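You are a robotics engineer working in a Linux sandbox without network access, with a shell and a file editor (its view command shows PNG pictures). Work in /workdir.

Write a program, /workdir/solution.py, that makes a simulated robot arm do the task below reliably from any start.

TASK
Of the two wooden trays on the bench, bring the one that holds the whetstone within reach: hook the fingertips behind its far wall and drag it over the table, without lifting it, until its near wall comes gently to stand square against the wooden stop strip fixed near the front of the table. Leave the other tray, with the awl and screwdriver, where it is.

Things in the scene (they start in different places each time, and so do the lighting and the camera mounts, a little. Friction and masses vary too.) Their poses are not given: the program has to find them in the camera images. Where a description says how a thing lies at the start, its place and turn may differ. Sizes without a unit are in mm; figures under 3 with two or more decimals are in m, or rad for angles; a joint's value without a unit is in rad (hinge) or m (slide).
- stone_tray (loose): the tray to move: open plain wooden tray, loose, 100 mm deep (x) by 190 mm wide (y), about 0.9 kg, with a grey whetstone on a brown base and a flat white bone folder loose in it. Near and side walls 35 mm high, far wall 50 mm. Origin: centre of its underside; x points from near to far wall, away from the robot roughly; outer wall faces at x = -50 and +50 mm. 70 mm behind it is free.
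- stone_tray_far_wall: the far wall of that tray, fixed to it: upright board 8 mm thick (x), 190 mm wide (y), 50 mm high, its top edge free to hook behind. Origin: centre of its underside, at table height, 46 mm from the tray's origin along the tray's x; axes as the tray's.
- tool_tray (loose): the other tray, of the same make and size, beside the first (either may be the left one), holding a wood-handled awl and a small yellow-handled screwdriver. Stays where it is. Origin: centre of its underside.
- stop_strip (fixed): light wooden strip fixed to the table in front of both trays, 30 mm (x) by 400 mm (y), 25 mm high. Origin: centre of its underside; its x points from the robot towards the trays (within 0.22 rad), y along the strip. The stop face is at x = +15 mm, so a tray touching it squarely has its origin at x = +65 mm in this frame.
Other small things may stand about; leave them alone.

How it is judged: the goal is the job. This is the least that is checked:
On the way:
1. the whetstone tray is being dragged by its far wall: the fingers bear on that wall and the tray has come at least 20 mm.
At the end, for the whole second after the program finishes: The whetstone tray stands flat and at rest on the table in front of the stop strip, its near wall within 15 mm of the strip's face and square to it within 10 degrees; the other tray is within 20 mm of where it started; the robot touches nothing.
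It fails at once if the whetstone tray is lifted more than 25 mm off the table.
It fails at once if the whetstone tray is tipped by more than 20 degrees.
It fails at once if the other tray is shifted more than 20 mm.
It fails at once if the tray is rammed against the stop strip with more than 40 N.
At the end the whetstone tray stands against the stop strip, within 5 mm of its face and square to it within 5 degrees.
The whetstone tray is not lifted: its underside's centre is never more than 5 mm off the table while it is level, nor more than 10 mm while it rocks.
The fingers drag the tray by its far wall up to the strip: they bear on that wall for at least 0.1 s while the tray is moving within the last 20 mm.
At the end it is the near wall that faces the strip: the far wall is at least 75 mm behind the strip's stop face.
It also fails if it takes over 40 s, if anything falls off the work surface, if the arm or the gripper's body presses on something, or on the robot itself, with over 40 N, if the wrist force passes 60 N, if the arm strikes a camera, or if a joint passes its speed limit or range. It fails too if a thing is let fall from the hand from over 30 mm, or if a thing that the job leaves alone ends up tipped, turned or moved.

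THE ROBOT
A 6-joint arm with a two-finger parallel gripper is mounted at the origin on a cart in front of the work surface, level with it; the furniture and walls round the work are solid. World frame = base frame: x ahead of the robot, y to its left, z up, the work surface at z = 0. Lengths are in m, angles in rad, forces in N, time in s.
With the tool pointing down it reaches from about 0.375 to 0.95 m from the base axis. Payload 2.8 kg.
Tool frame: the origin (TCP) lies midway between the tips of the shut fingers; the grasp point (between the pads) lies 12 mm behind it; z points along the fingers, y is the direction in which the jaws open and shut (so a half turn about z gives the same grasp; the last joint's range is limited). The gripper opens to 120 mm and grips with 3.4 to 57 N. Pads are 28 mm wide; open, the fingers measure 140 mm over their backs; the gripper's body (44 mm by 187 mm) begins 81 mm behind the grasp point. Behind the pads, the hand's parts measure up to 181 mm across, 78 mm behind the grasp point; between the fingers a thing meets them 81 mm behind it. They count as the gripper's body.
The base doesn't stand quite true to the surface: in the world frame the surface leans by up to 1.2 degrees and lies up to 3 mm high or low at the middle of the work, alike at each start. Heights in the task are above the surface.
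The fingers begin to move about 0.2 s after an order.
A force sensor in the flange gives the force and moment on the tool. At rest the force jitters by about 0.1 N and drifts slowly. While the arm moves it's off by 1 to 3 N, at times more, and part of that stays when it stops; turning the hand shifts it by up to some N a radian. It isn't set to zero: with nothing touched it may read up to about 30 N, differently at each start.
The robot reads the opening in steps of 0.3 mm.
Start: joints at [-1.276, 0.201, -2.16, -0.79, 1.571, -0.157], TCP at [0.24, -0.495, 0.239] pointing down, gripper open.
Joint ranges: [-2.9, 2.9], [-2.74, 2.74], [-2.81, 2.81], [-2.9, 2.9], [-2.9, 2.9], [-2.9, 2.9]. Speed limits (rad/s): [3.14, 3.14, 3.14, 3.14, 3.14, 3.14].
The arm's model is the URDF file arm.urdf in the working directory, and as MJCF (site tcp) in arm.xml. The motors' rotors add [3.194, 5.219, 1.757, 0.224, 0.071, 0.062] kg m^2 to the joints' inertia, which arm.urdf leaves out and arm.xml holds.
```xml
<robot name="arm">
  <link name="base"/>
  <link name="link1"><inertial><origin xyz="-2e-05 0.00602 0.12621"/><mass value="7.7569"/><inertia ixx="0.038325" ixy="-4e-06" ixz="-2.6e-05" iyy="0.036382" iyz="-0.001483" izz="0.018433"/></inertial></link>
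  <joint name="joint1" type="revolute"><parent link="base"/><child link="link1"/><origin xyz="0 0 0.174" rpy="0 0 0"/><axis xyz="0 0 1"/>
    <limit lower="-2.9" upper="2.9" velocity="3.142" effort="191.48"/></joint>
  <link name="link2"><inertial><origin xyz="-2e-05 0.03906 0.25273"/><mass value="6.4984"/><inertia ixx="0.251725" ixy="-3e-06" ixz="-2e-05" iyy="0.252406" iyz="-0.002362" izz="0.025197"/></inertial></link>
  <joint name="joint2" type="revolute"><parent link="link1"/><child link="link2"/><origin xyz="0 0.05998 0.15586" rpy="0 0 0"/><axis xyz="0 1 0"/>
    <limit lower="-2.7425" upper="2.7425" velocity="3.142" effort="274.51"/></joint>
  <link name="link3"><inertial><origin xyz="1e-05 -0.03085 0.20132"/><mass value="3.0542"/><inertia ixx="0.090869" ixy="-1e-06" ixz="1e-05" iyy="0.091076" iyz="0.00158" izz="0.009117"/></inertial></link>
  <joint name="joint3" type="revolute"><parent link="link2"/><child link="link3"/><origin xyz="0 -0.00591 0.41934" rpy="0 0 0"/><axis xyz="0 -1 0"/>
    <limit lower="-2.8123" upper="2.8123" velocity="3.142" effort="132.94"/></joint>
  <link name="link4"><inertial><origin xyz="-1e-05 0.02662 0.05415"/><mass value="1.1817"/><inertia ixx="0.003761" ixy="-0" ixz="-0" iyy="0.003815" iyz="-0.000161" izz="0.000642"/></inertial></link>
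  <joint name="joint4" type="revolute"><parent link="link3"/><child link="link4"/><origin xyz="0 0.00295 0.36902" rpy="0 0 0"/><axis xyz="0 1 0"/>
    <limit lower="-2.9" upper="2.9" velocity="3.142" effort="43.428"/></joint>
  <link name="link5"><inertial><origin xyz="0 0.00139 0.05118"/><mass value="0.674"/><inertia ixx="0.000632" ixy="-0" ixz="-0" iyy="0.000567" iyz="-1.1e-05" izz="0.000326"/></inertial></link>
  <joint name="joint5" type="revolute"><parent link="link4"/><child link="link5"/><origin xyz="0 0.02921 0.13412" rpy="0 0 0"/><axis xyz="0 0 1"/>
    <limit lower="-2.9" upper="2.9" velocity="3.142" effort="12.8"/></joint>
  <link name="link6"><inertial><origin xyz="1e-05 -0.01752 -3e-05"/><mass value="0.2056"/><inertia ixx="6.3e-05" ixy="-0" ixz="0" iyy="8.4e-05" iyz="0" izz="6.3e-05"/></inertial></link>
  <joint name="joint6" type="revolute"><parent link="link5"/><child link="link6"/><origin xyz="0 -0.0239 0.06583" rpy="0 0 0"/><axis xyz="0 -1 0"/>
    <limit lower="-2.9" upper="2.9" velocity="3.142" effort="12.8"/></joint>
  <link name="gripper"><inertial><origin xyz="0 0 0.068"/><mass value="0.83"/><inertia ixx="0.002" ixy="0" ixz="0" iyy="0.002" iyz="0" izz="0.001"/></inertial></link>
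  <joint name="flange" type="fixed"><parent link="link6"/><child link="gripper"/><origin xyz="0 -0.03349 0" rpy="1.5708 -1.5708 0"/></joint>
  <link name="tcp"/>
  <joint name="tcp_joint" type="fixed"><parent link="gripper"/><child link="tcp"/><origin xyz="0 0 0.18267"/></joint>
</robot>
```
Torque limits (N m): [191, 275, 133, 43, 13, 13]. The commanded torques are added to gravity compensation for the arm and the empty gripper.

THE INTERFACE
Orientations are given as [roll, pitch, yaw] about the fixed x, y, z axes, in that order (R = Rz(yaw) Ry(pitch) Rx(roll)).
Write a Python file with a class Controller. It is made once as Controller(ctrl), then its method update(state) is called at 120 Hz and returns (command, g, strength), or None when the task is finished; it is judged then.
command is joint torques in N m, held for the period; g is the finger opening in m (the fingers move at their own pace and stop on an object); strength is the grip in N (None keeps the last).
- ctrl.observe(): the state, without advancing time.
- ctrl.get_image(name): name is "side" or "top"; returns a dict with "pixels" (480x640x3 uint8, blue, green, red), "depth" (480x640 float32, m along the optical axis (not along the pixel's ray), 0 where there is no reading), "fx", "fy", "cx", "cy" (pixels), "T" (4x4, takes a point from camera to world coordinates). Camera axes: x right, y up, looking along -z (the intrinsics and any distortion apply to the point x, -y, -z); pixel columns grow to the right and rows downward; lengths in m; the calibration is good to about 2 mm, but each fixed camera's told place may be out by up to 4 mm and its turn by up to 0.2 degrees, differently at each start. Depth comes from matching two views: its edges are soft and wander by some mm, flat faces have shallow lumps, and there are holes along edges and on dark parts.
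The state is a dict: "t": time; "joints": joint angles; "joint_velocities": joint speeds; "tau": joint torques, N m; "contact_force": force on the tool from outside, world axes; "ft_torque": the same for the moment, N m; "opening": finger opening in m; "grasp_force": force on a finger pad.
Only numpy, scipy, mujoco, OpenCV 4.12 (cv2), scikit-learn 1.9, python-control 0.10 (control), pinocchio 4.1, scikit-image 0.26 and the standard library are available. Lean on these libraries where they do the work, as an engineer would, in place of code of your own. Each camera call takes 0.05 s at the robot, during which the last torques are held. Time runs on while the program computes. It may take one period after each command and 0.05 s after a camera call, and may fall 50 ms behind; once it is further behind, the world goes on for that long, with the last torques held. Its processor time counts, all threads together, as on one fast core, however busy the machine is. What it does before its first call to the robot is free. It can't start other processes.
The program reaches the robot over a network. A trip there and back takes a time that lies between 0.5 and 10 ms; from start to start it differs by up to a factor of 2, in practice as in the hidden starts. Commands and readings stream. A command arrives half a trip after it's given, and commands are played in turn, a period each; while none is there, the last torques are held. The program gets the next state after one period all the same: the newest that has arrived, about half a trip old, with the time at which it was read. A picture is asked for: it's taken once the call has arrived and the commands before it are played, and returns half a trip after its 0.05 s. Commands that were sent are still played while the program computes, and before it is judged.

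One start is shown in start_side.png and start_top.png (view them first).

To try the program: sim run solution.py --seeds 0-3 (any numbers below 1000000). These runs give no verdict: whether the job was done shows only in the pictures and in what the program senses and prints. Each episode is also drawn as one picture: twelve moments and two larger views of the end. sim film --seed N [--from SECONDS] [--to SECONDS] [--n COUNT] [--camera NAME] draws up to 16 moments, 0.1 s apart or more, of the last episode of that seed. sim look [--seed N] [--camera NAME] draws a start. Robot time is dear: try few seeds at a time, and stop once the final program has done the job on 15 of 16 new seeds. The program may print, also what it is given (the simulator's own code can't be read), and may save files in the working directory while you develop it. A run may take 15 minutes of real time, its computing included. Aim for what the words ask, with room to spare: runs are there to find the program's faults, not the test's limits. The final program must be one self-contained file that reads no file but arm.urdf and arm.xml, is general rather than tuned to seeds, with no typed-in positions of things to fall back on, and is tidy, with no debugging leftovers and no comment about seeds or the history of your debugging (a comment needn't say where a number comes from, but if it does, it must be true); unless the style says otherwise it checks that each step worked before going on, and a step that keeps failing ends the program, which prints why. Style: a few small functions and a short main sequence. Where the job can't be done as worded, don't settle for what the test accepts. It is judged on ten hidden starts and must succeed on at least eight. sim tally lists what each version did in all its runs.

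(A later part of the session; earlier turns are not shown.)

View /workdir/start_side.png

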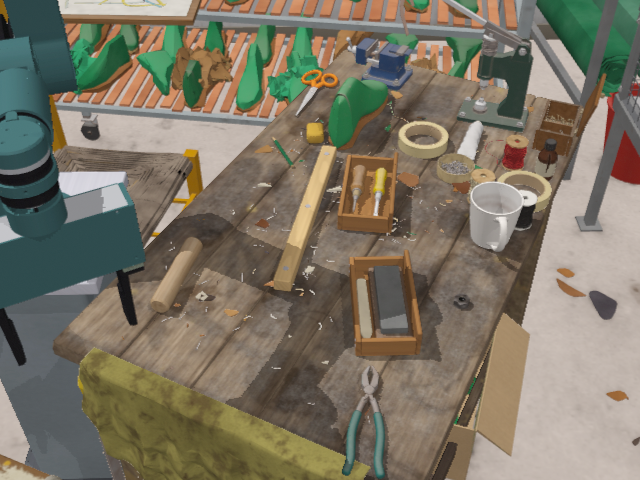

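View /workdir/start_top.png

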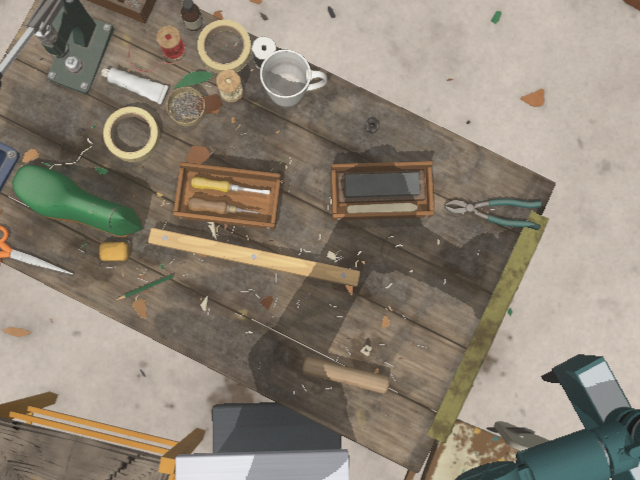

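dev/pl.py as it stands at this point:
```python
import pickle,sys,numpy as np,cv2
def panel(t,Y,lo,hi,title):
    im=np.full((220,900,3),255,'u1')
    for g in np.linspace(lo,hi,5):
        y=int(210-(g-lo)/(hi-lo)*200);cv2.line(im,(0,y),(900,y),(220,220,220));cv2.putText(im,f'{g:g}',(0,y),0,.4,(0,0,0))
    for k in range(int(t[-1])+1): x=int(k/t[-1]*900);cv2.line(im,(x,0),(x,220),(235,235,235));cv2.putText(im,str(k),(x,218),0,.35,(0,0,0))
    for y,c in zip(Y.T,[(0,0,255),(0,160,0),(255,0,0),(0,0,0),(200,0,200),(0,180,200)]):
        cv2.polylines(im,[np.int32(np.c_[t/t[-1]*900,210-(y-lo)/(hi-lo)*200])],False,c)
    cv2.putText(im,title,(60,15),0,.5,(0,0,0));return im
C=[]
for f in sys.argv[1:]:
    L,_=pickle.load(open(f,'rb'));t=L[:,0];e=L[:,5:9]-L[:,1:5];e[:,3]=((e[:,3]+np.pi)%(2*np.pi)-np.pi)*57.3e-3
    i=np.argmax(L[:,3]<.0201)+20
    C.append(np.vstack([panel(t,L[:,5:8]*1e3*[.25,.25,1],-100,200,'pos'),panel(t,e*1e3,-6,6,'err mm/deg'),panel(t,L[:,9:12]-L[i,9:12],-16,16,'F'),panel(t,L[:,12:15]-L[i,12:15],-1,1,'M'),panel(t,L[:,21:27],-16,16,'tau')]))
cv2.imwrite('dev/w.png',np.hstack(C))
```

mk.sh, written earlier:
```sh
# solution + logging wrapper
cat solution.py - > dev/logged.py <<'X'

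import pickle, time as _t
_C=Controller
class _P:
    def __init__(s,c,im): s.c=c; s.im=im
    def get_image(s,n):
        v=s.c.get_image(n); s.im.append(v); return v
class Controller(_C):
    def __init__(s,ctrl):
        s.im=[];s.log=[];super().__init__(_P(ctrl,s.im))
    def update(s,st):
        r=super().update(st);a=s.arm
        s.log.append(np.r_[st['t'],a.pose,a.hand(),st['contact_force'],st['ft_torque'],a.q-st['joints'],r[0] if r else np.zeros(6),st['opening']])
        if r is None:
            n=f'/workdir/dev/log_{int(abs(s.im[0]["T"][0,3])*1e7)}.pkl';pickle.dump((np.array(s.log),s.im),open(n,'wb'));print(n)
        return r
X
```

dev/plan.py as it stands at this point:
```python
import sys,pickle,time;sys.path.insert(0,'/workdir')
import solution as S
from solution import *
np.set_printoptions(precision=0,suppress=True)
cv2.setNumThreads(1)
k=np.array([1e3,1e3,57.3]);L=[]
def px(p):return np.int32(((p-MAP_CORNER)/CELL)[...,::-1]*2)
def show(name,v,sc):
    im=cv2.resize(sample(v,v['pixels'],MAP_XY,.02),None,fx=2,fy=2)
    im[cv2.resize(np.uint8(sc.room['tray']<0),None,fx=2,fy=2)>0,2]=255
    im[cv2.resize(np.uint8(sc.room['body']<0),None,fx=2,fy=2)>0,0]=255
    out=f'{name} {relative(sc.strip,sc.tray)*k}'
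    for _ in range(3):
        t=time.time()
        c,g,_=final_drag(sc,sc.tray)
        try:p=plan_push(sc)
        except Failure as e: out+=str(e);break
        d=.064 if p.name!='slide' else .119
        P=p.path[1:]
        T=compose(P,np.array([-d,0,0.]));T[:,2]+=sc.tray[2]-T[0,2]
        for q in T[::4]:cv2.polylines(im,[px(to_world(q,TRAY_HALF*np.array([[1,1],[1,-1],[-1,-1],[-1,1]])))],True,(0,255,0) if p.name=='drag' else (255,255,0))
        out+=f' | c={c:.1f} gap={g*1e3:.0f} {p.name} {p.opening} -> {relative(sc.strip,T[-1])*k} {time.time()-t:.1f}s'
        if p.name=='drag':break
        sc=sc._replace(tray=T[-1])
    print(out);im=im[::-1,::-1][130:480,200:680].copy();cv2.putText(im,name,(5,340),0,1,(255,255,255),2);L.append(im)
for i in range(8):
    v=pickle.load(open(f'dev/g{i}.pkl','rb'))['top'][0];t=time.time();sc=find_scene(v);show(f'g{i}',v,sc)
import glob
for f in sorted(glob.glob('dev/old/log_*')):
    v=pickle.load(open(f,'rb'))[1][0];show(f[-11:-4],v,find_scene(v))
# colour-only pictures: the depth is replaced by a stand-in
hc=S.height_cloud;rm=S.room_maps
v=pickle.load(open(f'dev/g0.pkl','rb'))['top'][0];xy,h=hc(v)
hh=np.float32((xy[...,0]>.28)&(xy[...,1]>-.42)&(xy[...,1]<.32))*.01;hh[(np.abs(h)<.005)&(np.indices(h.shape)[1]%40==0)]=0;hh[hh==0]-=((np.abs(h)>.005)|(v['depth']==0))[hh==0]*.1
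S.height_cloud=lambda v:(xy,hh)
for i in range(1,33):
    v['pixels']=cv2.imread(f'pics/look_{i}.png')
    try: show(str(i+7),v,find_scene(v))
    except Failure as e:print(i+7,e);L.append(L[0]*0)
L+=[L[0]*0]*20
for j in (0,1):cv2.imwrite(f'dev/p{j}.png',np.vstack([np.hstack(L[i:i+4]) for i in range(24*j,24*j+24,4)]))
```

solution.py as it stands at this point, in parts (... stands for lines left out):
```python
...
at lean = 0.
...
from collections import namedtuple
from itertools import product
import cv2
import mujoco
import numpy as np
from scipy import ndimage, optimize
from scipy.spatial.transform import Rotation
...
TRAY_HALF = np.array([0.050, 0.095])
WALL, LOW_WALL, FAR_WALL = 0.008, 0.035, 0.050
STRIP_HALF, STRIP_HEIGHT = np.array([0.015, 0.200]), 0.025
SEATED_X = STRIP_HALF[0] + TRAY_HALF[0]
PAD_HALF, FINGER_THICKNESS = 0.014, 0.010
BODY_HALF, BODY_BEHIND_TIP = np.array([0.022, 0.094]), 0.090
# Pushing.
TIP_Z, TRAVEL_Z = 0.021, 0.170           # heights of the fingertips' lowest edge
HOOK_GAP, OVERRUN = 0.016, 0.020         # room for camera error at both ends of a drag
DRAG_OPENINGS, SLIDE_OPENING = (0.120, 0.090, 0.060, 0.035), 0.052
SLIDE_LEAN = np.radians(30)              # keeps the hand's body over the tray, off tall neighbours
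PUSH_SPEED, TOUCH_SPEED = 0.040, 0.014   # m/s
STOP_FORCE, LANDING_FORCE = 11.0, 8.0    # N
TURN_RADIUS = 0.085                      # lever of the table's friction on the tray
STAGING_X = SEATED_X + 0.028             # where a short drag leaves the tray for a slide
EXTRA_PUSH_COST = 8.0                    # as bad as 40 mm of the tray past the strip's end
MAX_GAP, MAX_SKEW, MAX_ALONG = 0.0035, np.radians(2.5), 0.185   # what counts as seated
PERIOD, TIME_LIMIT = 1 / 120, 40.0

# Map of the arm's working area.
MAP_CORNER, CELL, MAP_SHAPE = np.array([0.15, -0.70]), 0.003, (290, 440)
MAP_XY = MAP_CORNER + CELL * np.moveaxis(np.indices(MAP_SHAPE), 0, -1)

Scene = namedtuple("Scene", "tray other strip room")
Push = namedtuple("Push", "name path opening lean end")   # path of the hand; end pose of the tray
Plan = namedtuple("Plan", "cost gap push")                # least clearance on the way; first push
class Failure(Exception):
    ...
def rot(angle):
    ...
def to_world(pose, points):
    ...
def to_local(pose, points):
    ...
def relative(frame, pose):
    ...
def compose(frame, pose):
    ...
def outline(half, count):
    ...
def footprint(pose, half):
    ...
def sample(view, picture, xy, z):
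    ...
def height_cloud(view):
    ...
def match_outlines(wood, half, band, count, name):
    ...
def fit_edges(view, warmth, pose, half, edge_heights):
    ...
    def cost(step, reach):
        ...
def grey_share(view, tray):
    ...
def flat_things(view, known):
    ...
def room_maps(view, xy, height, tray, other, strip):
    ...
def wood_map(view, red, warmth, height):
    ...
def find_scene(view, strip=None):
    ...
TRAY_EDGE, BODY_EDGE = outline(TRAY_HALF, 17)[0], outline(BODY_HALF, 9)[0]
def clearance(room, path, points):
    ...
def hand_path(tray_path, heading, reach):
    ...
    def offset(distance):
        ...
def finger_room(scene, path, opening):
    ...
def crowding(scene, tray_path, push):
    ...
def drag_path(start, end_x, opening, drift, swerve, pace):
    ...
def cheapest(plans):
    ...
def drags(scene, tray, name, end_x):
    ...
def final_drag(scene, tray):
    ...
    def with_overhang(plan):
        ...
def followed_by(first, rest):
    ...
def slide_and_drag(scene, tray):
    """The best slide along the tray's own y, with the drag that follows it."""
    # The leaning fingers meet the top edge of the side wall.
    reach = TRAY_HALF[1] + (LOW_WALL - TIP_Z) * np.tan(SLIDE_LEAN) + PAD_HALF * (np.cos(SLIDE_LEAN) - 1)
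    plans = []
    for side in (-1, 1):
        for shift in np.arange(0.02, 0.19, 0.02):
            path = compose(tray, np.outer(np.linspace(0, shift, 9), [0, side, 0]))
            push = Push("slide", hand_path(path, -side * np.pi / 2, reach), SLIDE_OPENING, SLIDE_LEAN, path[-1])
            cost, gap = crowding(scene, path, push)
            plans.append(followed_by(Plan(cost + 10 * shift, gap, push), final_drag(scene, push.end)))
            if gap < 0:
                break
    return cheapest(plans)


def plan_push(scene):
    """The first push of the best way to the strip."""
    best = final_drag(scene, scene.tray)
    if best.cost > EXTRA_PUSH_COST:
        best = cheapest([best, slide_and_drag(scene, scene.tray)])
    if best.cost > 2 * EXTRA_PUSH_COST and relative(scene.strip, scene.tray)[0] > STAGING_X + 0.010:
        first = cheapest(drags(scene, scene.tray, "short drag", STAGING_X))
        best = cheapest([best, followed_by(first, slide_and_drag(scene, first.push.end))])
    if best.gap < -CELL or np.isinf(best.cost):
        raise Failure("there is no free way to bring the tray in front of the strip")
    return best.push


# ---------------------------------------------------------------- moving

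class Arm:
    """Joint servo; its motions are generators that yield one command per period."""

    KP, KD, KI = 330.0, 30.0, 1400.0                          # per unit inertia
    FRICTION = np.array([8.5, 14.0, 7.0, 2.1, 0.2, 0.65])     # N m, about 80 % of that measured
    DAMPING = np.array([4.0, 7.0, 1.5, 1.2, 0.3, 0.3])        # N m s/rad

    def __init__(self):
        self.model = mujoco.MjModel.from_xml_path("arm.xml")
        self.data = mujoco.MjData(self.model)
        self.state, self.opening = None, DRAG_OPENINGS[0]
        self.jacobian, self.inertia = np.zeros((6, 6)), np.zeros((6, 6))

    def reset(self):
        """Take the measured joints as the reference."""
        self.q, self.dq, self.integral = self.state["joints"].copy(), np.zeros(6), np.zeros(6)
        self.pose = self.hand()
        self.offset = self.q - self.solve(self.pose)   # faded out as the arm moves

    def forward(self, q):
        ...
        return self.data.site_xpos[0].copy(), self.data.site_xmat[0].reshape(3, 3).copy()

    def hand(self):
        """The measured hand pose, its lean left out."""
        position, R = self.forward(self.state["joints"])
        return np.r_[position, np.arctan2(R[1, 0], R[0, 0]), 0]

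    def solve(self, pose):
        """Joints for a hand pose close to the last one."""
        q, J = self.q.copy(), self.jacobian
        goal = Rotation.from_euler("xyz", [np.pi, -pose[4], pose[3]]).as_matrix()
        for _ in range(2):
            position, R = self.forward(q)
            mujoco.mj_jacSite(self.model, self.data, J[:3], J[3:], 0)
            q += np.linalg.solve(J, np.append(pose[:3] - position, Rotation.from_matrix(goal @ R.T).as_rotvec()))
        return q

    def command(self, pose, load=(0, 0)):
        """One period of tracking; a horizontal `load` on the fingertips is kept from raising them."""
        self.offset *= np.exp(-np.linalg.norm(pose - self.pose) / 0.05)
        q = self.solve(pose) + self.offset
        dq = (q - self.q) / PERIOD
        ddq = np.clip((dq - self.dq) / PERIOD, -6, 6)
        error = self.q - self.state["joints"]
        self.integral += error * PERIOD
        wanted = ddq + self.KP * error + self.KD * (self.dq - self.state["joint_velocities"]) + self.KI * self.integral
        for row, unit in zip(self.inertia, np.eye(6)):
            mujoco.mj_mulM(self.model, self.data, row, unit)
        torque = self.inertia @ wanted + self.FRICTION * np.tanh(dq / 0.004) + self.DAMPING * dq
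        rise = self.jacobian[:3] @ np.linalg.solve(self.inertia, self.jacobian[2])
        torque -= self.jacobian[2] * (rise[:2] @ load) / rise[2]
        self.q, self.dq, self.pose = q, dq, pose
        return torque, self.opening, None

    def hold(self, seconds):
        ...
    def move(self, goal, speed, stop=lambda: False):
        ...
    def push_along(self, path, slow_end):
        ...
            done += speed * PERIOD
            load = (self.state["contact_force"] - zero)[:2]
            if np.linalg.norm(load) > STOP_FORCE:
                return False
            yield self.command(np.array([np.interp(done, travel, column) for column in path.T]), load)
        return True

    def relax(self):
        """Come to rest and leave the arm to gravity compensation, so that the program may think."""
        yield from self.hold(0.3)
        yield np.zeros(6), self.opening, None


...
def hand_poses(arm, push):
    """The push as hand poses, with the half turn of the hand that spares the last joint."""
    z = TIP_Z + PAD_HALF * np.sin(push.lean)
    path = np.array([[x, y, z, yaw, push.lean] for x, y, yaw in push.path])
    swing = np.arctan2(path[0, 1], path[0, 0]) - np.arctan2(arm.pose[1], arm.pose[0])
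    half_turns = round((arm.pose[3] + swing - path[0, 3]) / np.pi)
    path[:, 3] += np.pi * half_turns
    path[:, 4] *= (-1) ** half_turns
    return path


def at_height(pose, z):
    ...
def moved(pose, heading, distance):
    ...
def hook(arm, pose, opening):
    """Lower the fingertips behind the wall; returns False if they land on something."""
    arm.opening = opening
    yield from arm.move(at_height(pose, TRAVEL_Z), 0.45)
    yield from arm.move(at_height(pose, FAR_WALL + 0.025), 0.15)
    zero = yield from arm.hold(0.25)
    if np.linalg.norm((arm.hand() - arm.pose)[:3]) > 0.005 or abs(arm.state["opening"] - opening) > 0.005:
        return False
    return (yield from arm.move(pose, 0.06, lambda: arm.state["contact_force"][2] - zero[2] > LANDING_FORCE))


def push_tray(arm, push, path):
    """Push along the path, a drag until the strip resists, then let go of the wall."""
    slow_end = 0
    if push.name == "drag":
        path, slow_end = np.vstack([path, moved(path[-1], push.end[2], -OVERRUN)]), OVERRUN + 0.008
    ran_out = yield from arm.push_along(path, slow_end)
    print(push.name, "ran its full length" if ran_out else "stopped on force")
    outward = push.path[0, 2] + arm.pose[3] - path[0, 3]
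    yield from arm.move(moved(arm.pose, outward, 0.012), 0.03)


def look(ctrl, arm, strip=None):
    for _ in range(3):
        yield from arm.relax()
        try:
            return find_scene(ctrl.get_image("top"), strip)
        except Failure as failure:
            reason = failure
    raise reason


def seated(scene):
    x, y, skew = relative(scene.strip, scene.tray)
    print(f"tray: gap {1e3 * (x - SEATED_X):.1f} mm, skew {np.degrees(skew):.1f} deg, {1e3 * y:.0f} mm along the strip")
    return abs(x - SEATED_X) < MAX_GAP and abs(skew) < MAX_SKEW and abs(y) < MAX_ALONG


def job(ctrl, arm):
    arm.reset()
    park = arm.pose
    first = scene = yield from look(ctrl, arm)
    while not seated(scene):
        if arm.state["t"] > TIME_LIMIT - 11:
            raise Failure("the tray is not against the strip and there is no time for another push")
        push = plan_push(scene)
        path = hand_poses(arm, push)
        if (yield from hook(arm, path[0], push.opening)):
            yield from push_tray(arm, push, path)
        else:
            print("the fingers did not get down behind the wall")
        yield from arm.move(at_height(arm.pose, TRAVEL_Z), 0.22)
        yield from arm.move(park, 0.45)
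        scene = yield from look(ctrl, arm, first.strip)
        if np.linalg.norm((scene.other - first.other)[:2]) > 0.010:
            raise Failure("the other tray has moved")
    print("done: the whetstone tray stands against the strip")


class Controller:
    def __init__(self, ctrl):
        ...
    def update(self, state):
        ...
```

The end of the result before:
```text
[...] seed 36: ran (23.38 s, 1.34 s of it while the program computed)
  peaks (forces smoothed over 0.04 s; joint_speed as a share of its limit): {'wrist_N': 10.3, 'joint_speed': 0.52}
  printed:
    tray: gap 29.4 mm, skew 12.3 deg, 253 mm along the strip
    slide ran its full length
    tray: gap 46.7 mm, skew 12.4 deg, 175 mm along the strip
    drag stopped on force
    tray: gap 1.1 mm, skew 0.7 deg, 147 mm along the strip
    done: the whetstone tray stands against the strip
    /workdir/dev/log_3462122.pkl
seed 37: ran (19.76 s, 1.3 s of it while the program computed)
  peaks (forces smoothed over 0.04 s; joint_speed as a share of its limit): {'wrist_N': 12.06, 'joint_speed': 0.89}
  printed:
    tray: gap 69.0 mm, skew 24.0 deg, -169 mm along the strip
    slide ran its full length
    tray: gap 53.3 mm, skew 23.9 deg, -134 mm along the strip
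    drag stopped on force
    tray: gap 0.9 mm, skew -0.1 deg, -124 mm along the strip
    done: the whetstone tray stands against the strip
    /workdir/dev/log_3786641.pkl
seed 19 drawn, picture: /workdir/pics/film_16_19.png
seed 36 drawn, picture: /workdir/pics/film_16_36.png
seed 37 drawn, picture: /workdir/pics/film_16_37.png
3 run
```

```bash
cd /workdir; python3 dev/pl.py dev/log_3462122.pkl dev/log_3786641.pkl; sim film --seed 36 --from 2 --to 10 --n 12; cat > dev/diff.py <<'E'
import sys,pickle,numpy as np,cv2
R=[]
for f in sys.argv[1:]:
    _,I=pickle.load(open(f,'rb'));a,b=[cv2.cvtColor(v['pixels'],cv2.COLOR_BGR2GRAY) for v in (I[0],I[-1])]
    im=np.dstack([a,a,b])[20:420].copy();cv2.putText(im,f[-11:-4],(5,390),0,.7,(255,255,255),2);R.append(im)
R+=[R[0]*0]*(-len(R)%3)
cv2.imwrite('dev/z.png',np.vstack([np.hstack(R[i:i+3]) for i in range(0,len(R),3)]))
E
python3 dev/diff.py dev/log_* dev/old/log_3818803.pkl
```

View /workdir/dev/w.png

View /workdir/dev/z.png

View /workdir/pics/film_16_37.png

```text
picture: /workdir/pics/part_0_36.png
```

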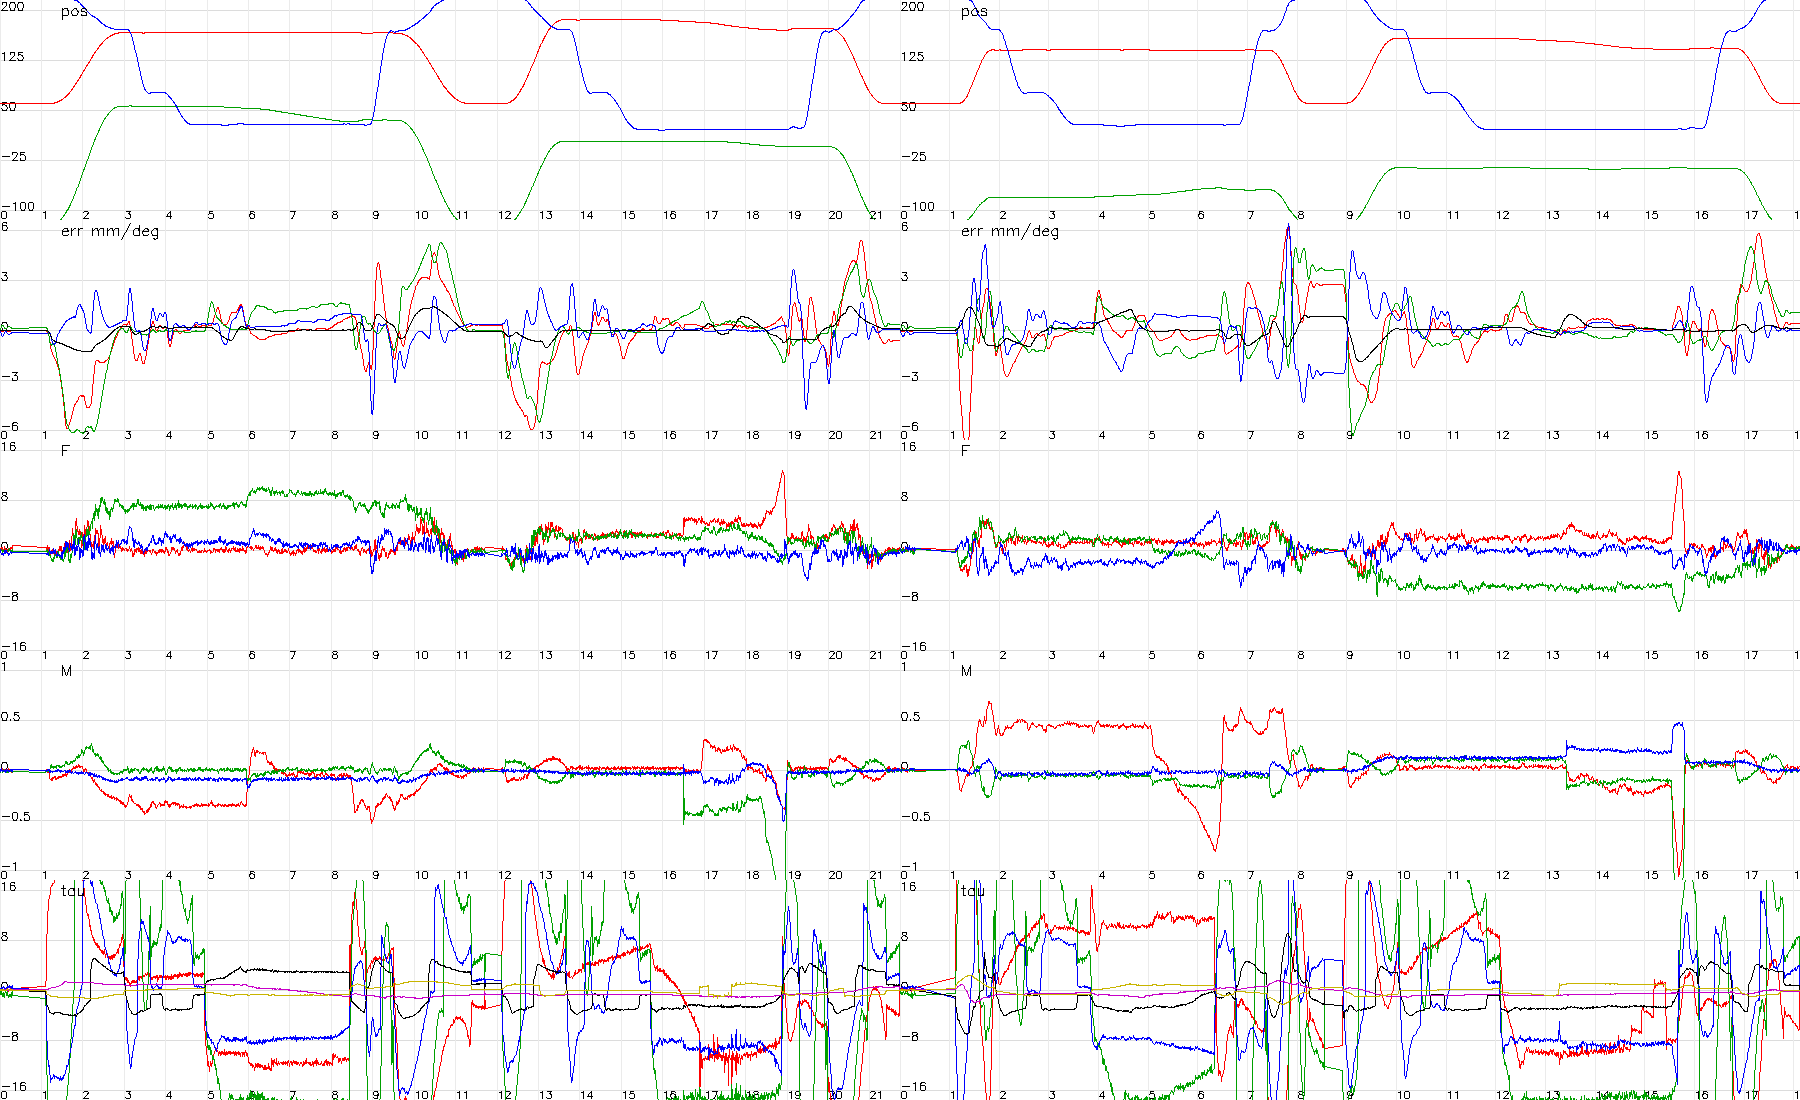

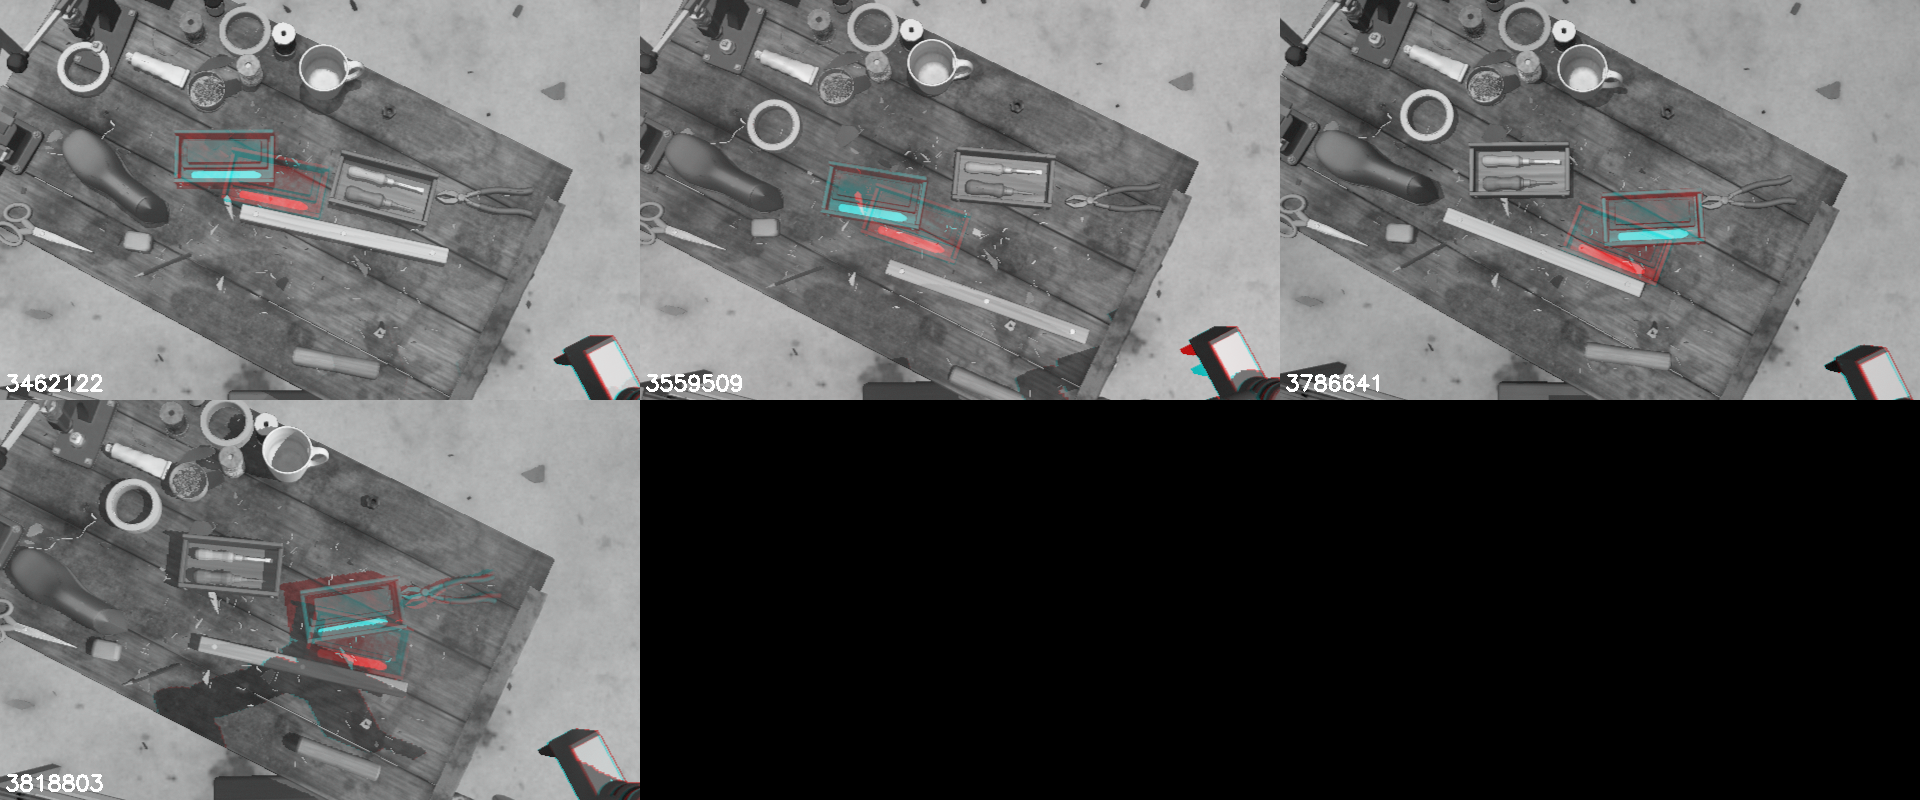

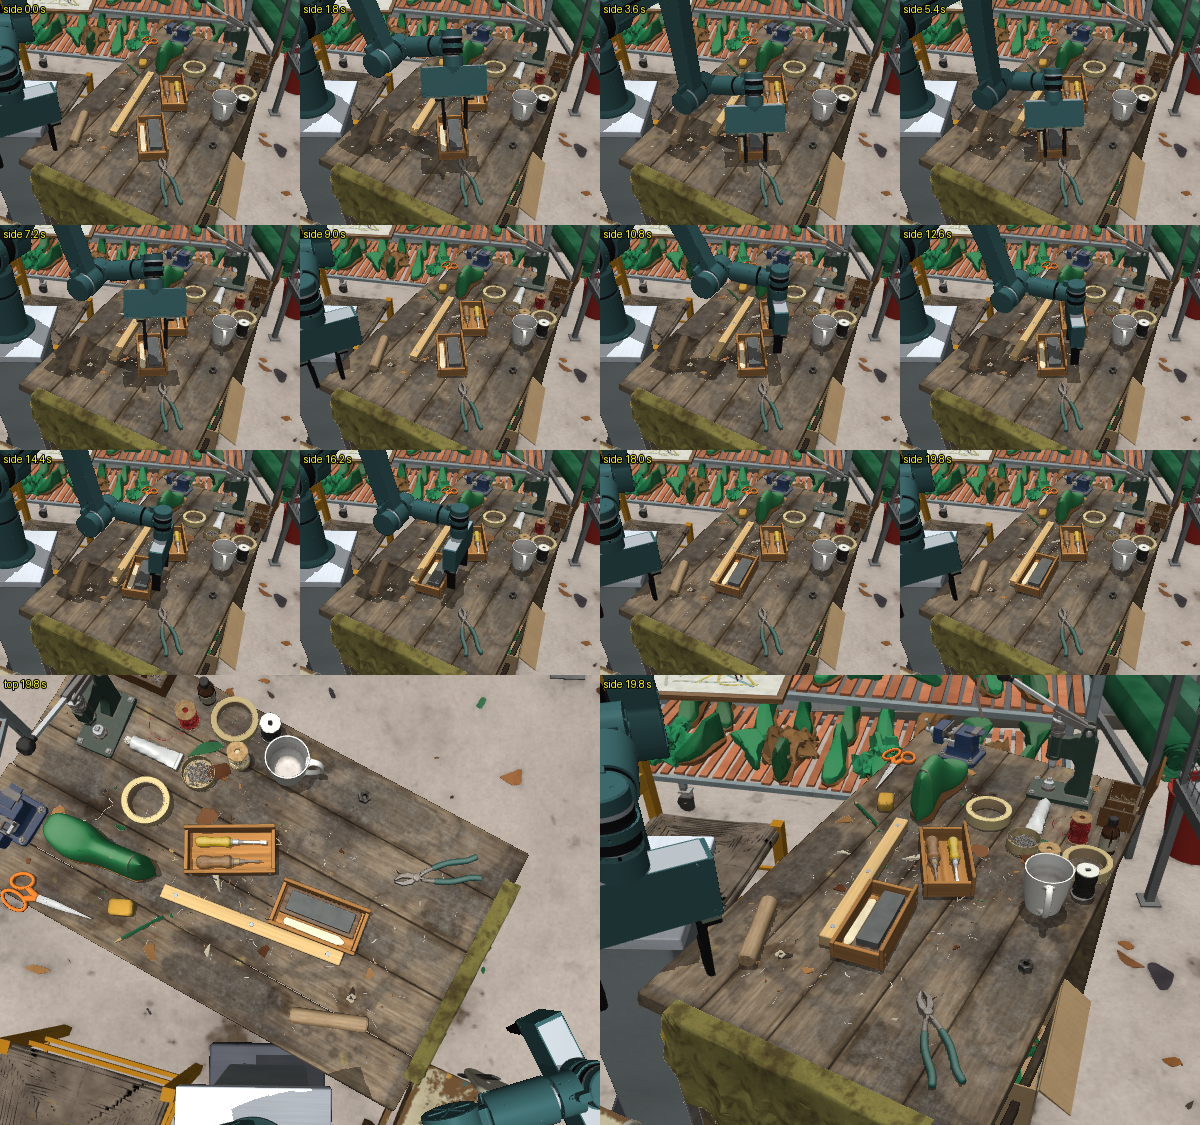

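```bash
cd /workdir; python3 - <<'E'
s=open('solution.py').read()
def rep(a,b):
    global s
    assert a in s,a
    s=s.replace(a,b)
rep("np.arange(0.02, 0.19, 0.02)","np.arange(0.015, 0.19, 0.015)")
rep('''def plan_push(scene):
    """The first push of the best way to the strip."""
    best = final_drag(scene, scene.tray)
    if best.cost > EXTRA_PUSH_COST:
''','''def plan_push(scene, pushes_left):
    """The first push of the best way to the strip."""
    if pushes_left < 1:
        raise Failure("the tray is not against the strip and there is no time for another push")
    best = final_drag(scene, scene.tray)
    if best.cost > EXTRA_PUSH_COST and pushes_left >= 2:
''')
rep("    if best.cost > 2 * EXTRA_PUSH_COST and relative(scene.strip, scene.tray)[0] > STAGING_X + 0.010:\n","    far_off = relative(scene.strip, scene.tray)[0] > STAGING_X + 0.010\n    if best.cost > 2 * EXTRA_PUSH_COST and pushes_left >= 3 and far_off:\n")
rep('''        if arm.state["t"] > TIME_LIMIT - 11:
            raise Failure("the tray is not against the strip and there is no time for another push")
        push = plan_push(scene)
''','''        push = plan_push(scene, (TIME_LIMIT - arm.state["t"]) // ROUND_TIME)
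''')
rep("PERIOD, TIME_LIMIT = 1 / 120, 40.0","PERIOD, ROUND_TIME, TIME_LIMIT = 1 / 120, 11.0, 40.0")
rep("TURN_RADIUS =","TOUCH_MOMENT = 0.15                      # N m at the wrist: under 1 N at the fingertips\nTURN_RADIUS =")
rep('''    def solve(self, pose):
        """Joints for a hand pose close to the last one."""
        q, J = self.q.copy(), self.jacobian
''','''    def solve(self, pose, near):
        """Joints for a hand pose close to that of the joints `near`."""
        q, J = near.copy(), self.jacobian
''')
rep("self.solve(self.pose)","self.solve(self.pose, self.q)");rep("self.solve(pose) +","self.solve(pose, self.q) +")
a=s.index("    def hold(");b=s.index("    def relax(")
s=s[:a]+'''    def wrench(self):
        """Force and moment on the tool since the last `settle`."""
        return np.r_[self.state["contact_force"], self.state["ft_torque"]] - self.zero

    def settle(self):
        """Stay put for a moment and zero the wrist sensor."""
        readings = []
        for _ in range(30):
            yield self.command(self.pose)
            readings.append(self.wrench())
        self.zero += np.mean(readings[-12:], axis=0)

    def move(self, goal, speed, stop=lambda: False):
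        """Smooth straight move at a mean speed the joints allow; returns False if `stop` cut it short."""
        start, joints = self.pose, [self.q]
        for pose in np.linspace(start, goal, 9)[1:]:
            joints.append(self.solve(pose, joints[-1]))
        turn = 8 * np.abs(np.diff(joints, axis=0)).max()
        seconds = max(0.4, np.linalg.norm((goal - start)[:3]) / speed, turn / self.MEAN_JOINT_SPEED)
        for s in np.linspace(0, 1, round(seconds / PERIOD)):
            yield self.command(start + (goal - start) * s ** 3 * (10 - 15 * s + 6 * s ** 2))
            if stop():
                return False
        return True

    def follow(self, path, slow_end, stop):
        """Follow hand poses, slowly over the last `slow_end` metres; returns False if `stop` cut it short."""
        travel = np.append(0, np.cumsum(np.linalg.norm(np.diff(path, axis=0) * [1, 1, 1, 0.06, 0], axis=1)))
        done, speed = 0.0, TOUCH_SPEED
        while done < travel[-1]:
            wanted = np.clip(TOUCH_SPEED + 2.5 * (travel[-1] - slow_end - done), TOUCH_SPEED, PUSH_SPEED)
            speed = min(wanted, speed + 0.08 * PERIOD)
            done += speed * PERIOD
            yield self.command(np.array([np.interp(done, travel, column) for column in path.T]), self.wrench()[:2])
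            if stop():
                return False
        return True

'''+s[b:]
rep("yield from self.hold(0.3)","yield from self.settle()")
rep("        self.jacobian, self.inertia = np.zeros((6, 6)), np.zeros((6, 6))","        self.jacobian, self.inertia, self.zero = np.zeros((6, 6)), np.zeros((6, 6)), np.zeros(6)")
rep("# N m s/rad\n","# N m s/rad\n    MEAN_JOINT_SPEED = 1.0                                    # rad/s; a move peaks at 1.9 times its mean\n")
rep("    zero = yield from arm.hold(0.25)\n    if np","    yield from arm.settle()\n    if np")
rep('arm.state["contact_force"][2] - zero[2] > LANDING_FORCE','arm.wrench()[2] > LANDING_FORCE')
a=s.index("def push_tray");b=s.index("def look(")
s=s[:a]+'''def push_tray(arm, push, path):
    """Find the wall by touch, push along the path (a drag: until the strip resists), and let go."""
    def touching():
        return np.linalg.norm(arm.wrench()[3:5]) > TOUCH_MOMENT

    def resisted():
        return np.linalg.norm(arm.wrench()[:2]) > STOP_FORCE

    yield from arm.settle()
    search = np.array([path[0], moved(path[1], push.path[0, 2], -HOOK_GAP)])
    if (yield from arm.follow(search, np.inf, touching)):
        print("the fingers did not find the wall")
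    else:
        path, slow_end = path[1:] + arm.pose - path[1], 0
        if push.name == "drag":
            path, slow_end = np.vstack([path, moved(path[-1], push.end[2], -OVERRUN)]), OVERRUN + 0.008
        ran_out = yield from arm.follow(path, slow_end, resisted)
        print(push.name, "ran its full length" if ran_out else "stopped on force")
    outward = push.path[0, 2] + arm.pose[3] - path[0, 3]
    yield from arm.move(moved(arm.pose, outward, 0.012), 0.03)


'''+s[b:]
rep('''    swing = np''','''    if push.lean:   # rise a little on the way, lest the leaning fingers wedge the tray down
        path[1:, 2] += 0.02 * np.linalg.norm(path[1:, :2] - path[1, :2], axis=1)
    swing = np''')
open('solution.py','w').write(s)
s=open('dev/plan.py').read().replace("plan_push(sc)","plan_push(sc,3-_i)").replace("for _ in range(3)","for _i in range(3)");open('dev/plan.py','w').write(s)
E
sh dev/mk.sh; cp dev/log_* dev/old; rm dev/log_*; sim run dev/logged.py --seeds 15,19,20,31; python3 dev/diff.py dev/log_*; python3 dev/pl.py $(ls dev/log_* | head -2)
```

View /workdir/dev/z.png

View /workdir/dev/w.png

```text
seed 15: ran (19.93 s, 1.57 s of it while the program computed)
  peaks (forces smoothed over 0.04 s; joint_speed as a share of its limit): {'wrist_N': 10.69, 'joint_speed': 0.55}
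  printed:
    tray: gap 34.4 mm, skew -0.9 deg, -31 mm along the strip
    slide ran its full length
    tray: gap 35.0 mm, skew -1.0 deg, -16 mm along the strip
    drag stopped on force
    tray: gap 0.4 mm, skew 0.0 deg, -16 mm along the strip
    done: the whetstone tray stands against the strip
    /workdir/dev/log_3542009.pkl
seed 19: ran (31.4 s, 2.17 s of it while the program computed)
  peaks (forces smoothed over 0.04 s; joint_speed as a share of its limit): {'wrist_N': 10.55, 'joint_speed': 0.56}
  printed:
    tray: gap 53.1 mm, skew 9.8 deg, 267 mm along the strip
    short drag ran its full length
    tray: gap 27.1 mm, skew -0.1 deg, 261 mm along the strip
    slide ran its full length
    tray: gap 28.2 mm, skew 0.7 deg, 174 mm along the strip
    drag stopped on force
    tray: gap 0.3 mm, skew 0.3 deg, 163 mm along the strip
    done: the whetstone tray stands against the strip
    /workdir/dev/log_3559509.pkl
seed 20: ran (11.36 s, 0.83 s of it while the program computed)
  peaks (forces smoothed over 0.04 s; joint_speed as a share of its limit): {'wrist_N': 10.0, 'joint_speed': 0.53}
  printed:
    tray: gap 60.3 mm, skew 21.5 deg, -68 mm along the strip
    drag stopped on force
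    tray: gap 0.3 mm, skew 0.1 deg, -58 mm along the strip
    done: the whetstone tray stands against the strip
    /workdir/dev/log_3818803.pkl
seed 31: ran (27.14 s, 1.39 s of it while the program computed)
  peaks (forces smoothed over 0.04 s; joint_speed as a share of its limit): {'wrist_N': 9.66, 'joint_speed': 0.57}
  printed:
    tray: gap 135.2 mm, skew 22.7 deg, 65 mm along the strip
    slide ran its full length
    tray: gap 171.0 mm, skew 22.6 deg, -25 mm along the strip
    drag stopped on force
    tray: gap 0.9 mm, skew 0.1 deg, -76 mm along the strip
    done: the whetstone tray stands against the strip
    /workdir/dev/log_3456704.pkl
seed 15 drawn, picture: /workdir/pics/film_20_15.png
seed 19 drawn, picture: /workdir/pics/film_20_19.png
seed 20 drawn, picture: /workdir/pics/film_20_20.png
seed 31 drawn, picture: /workdir/pics/film_20_31.png
4 run
```

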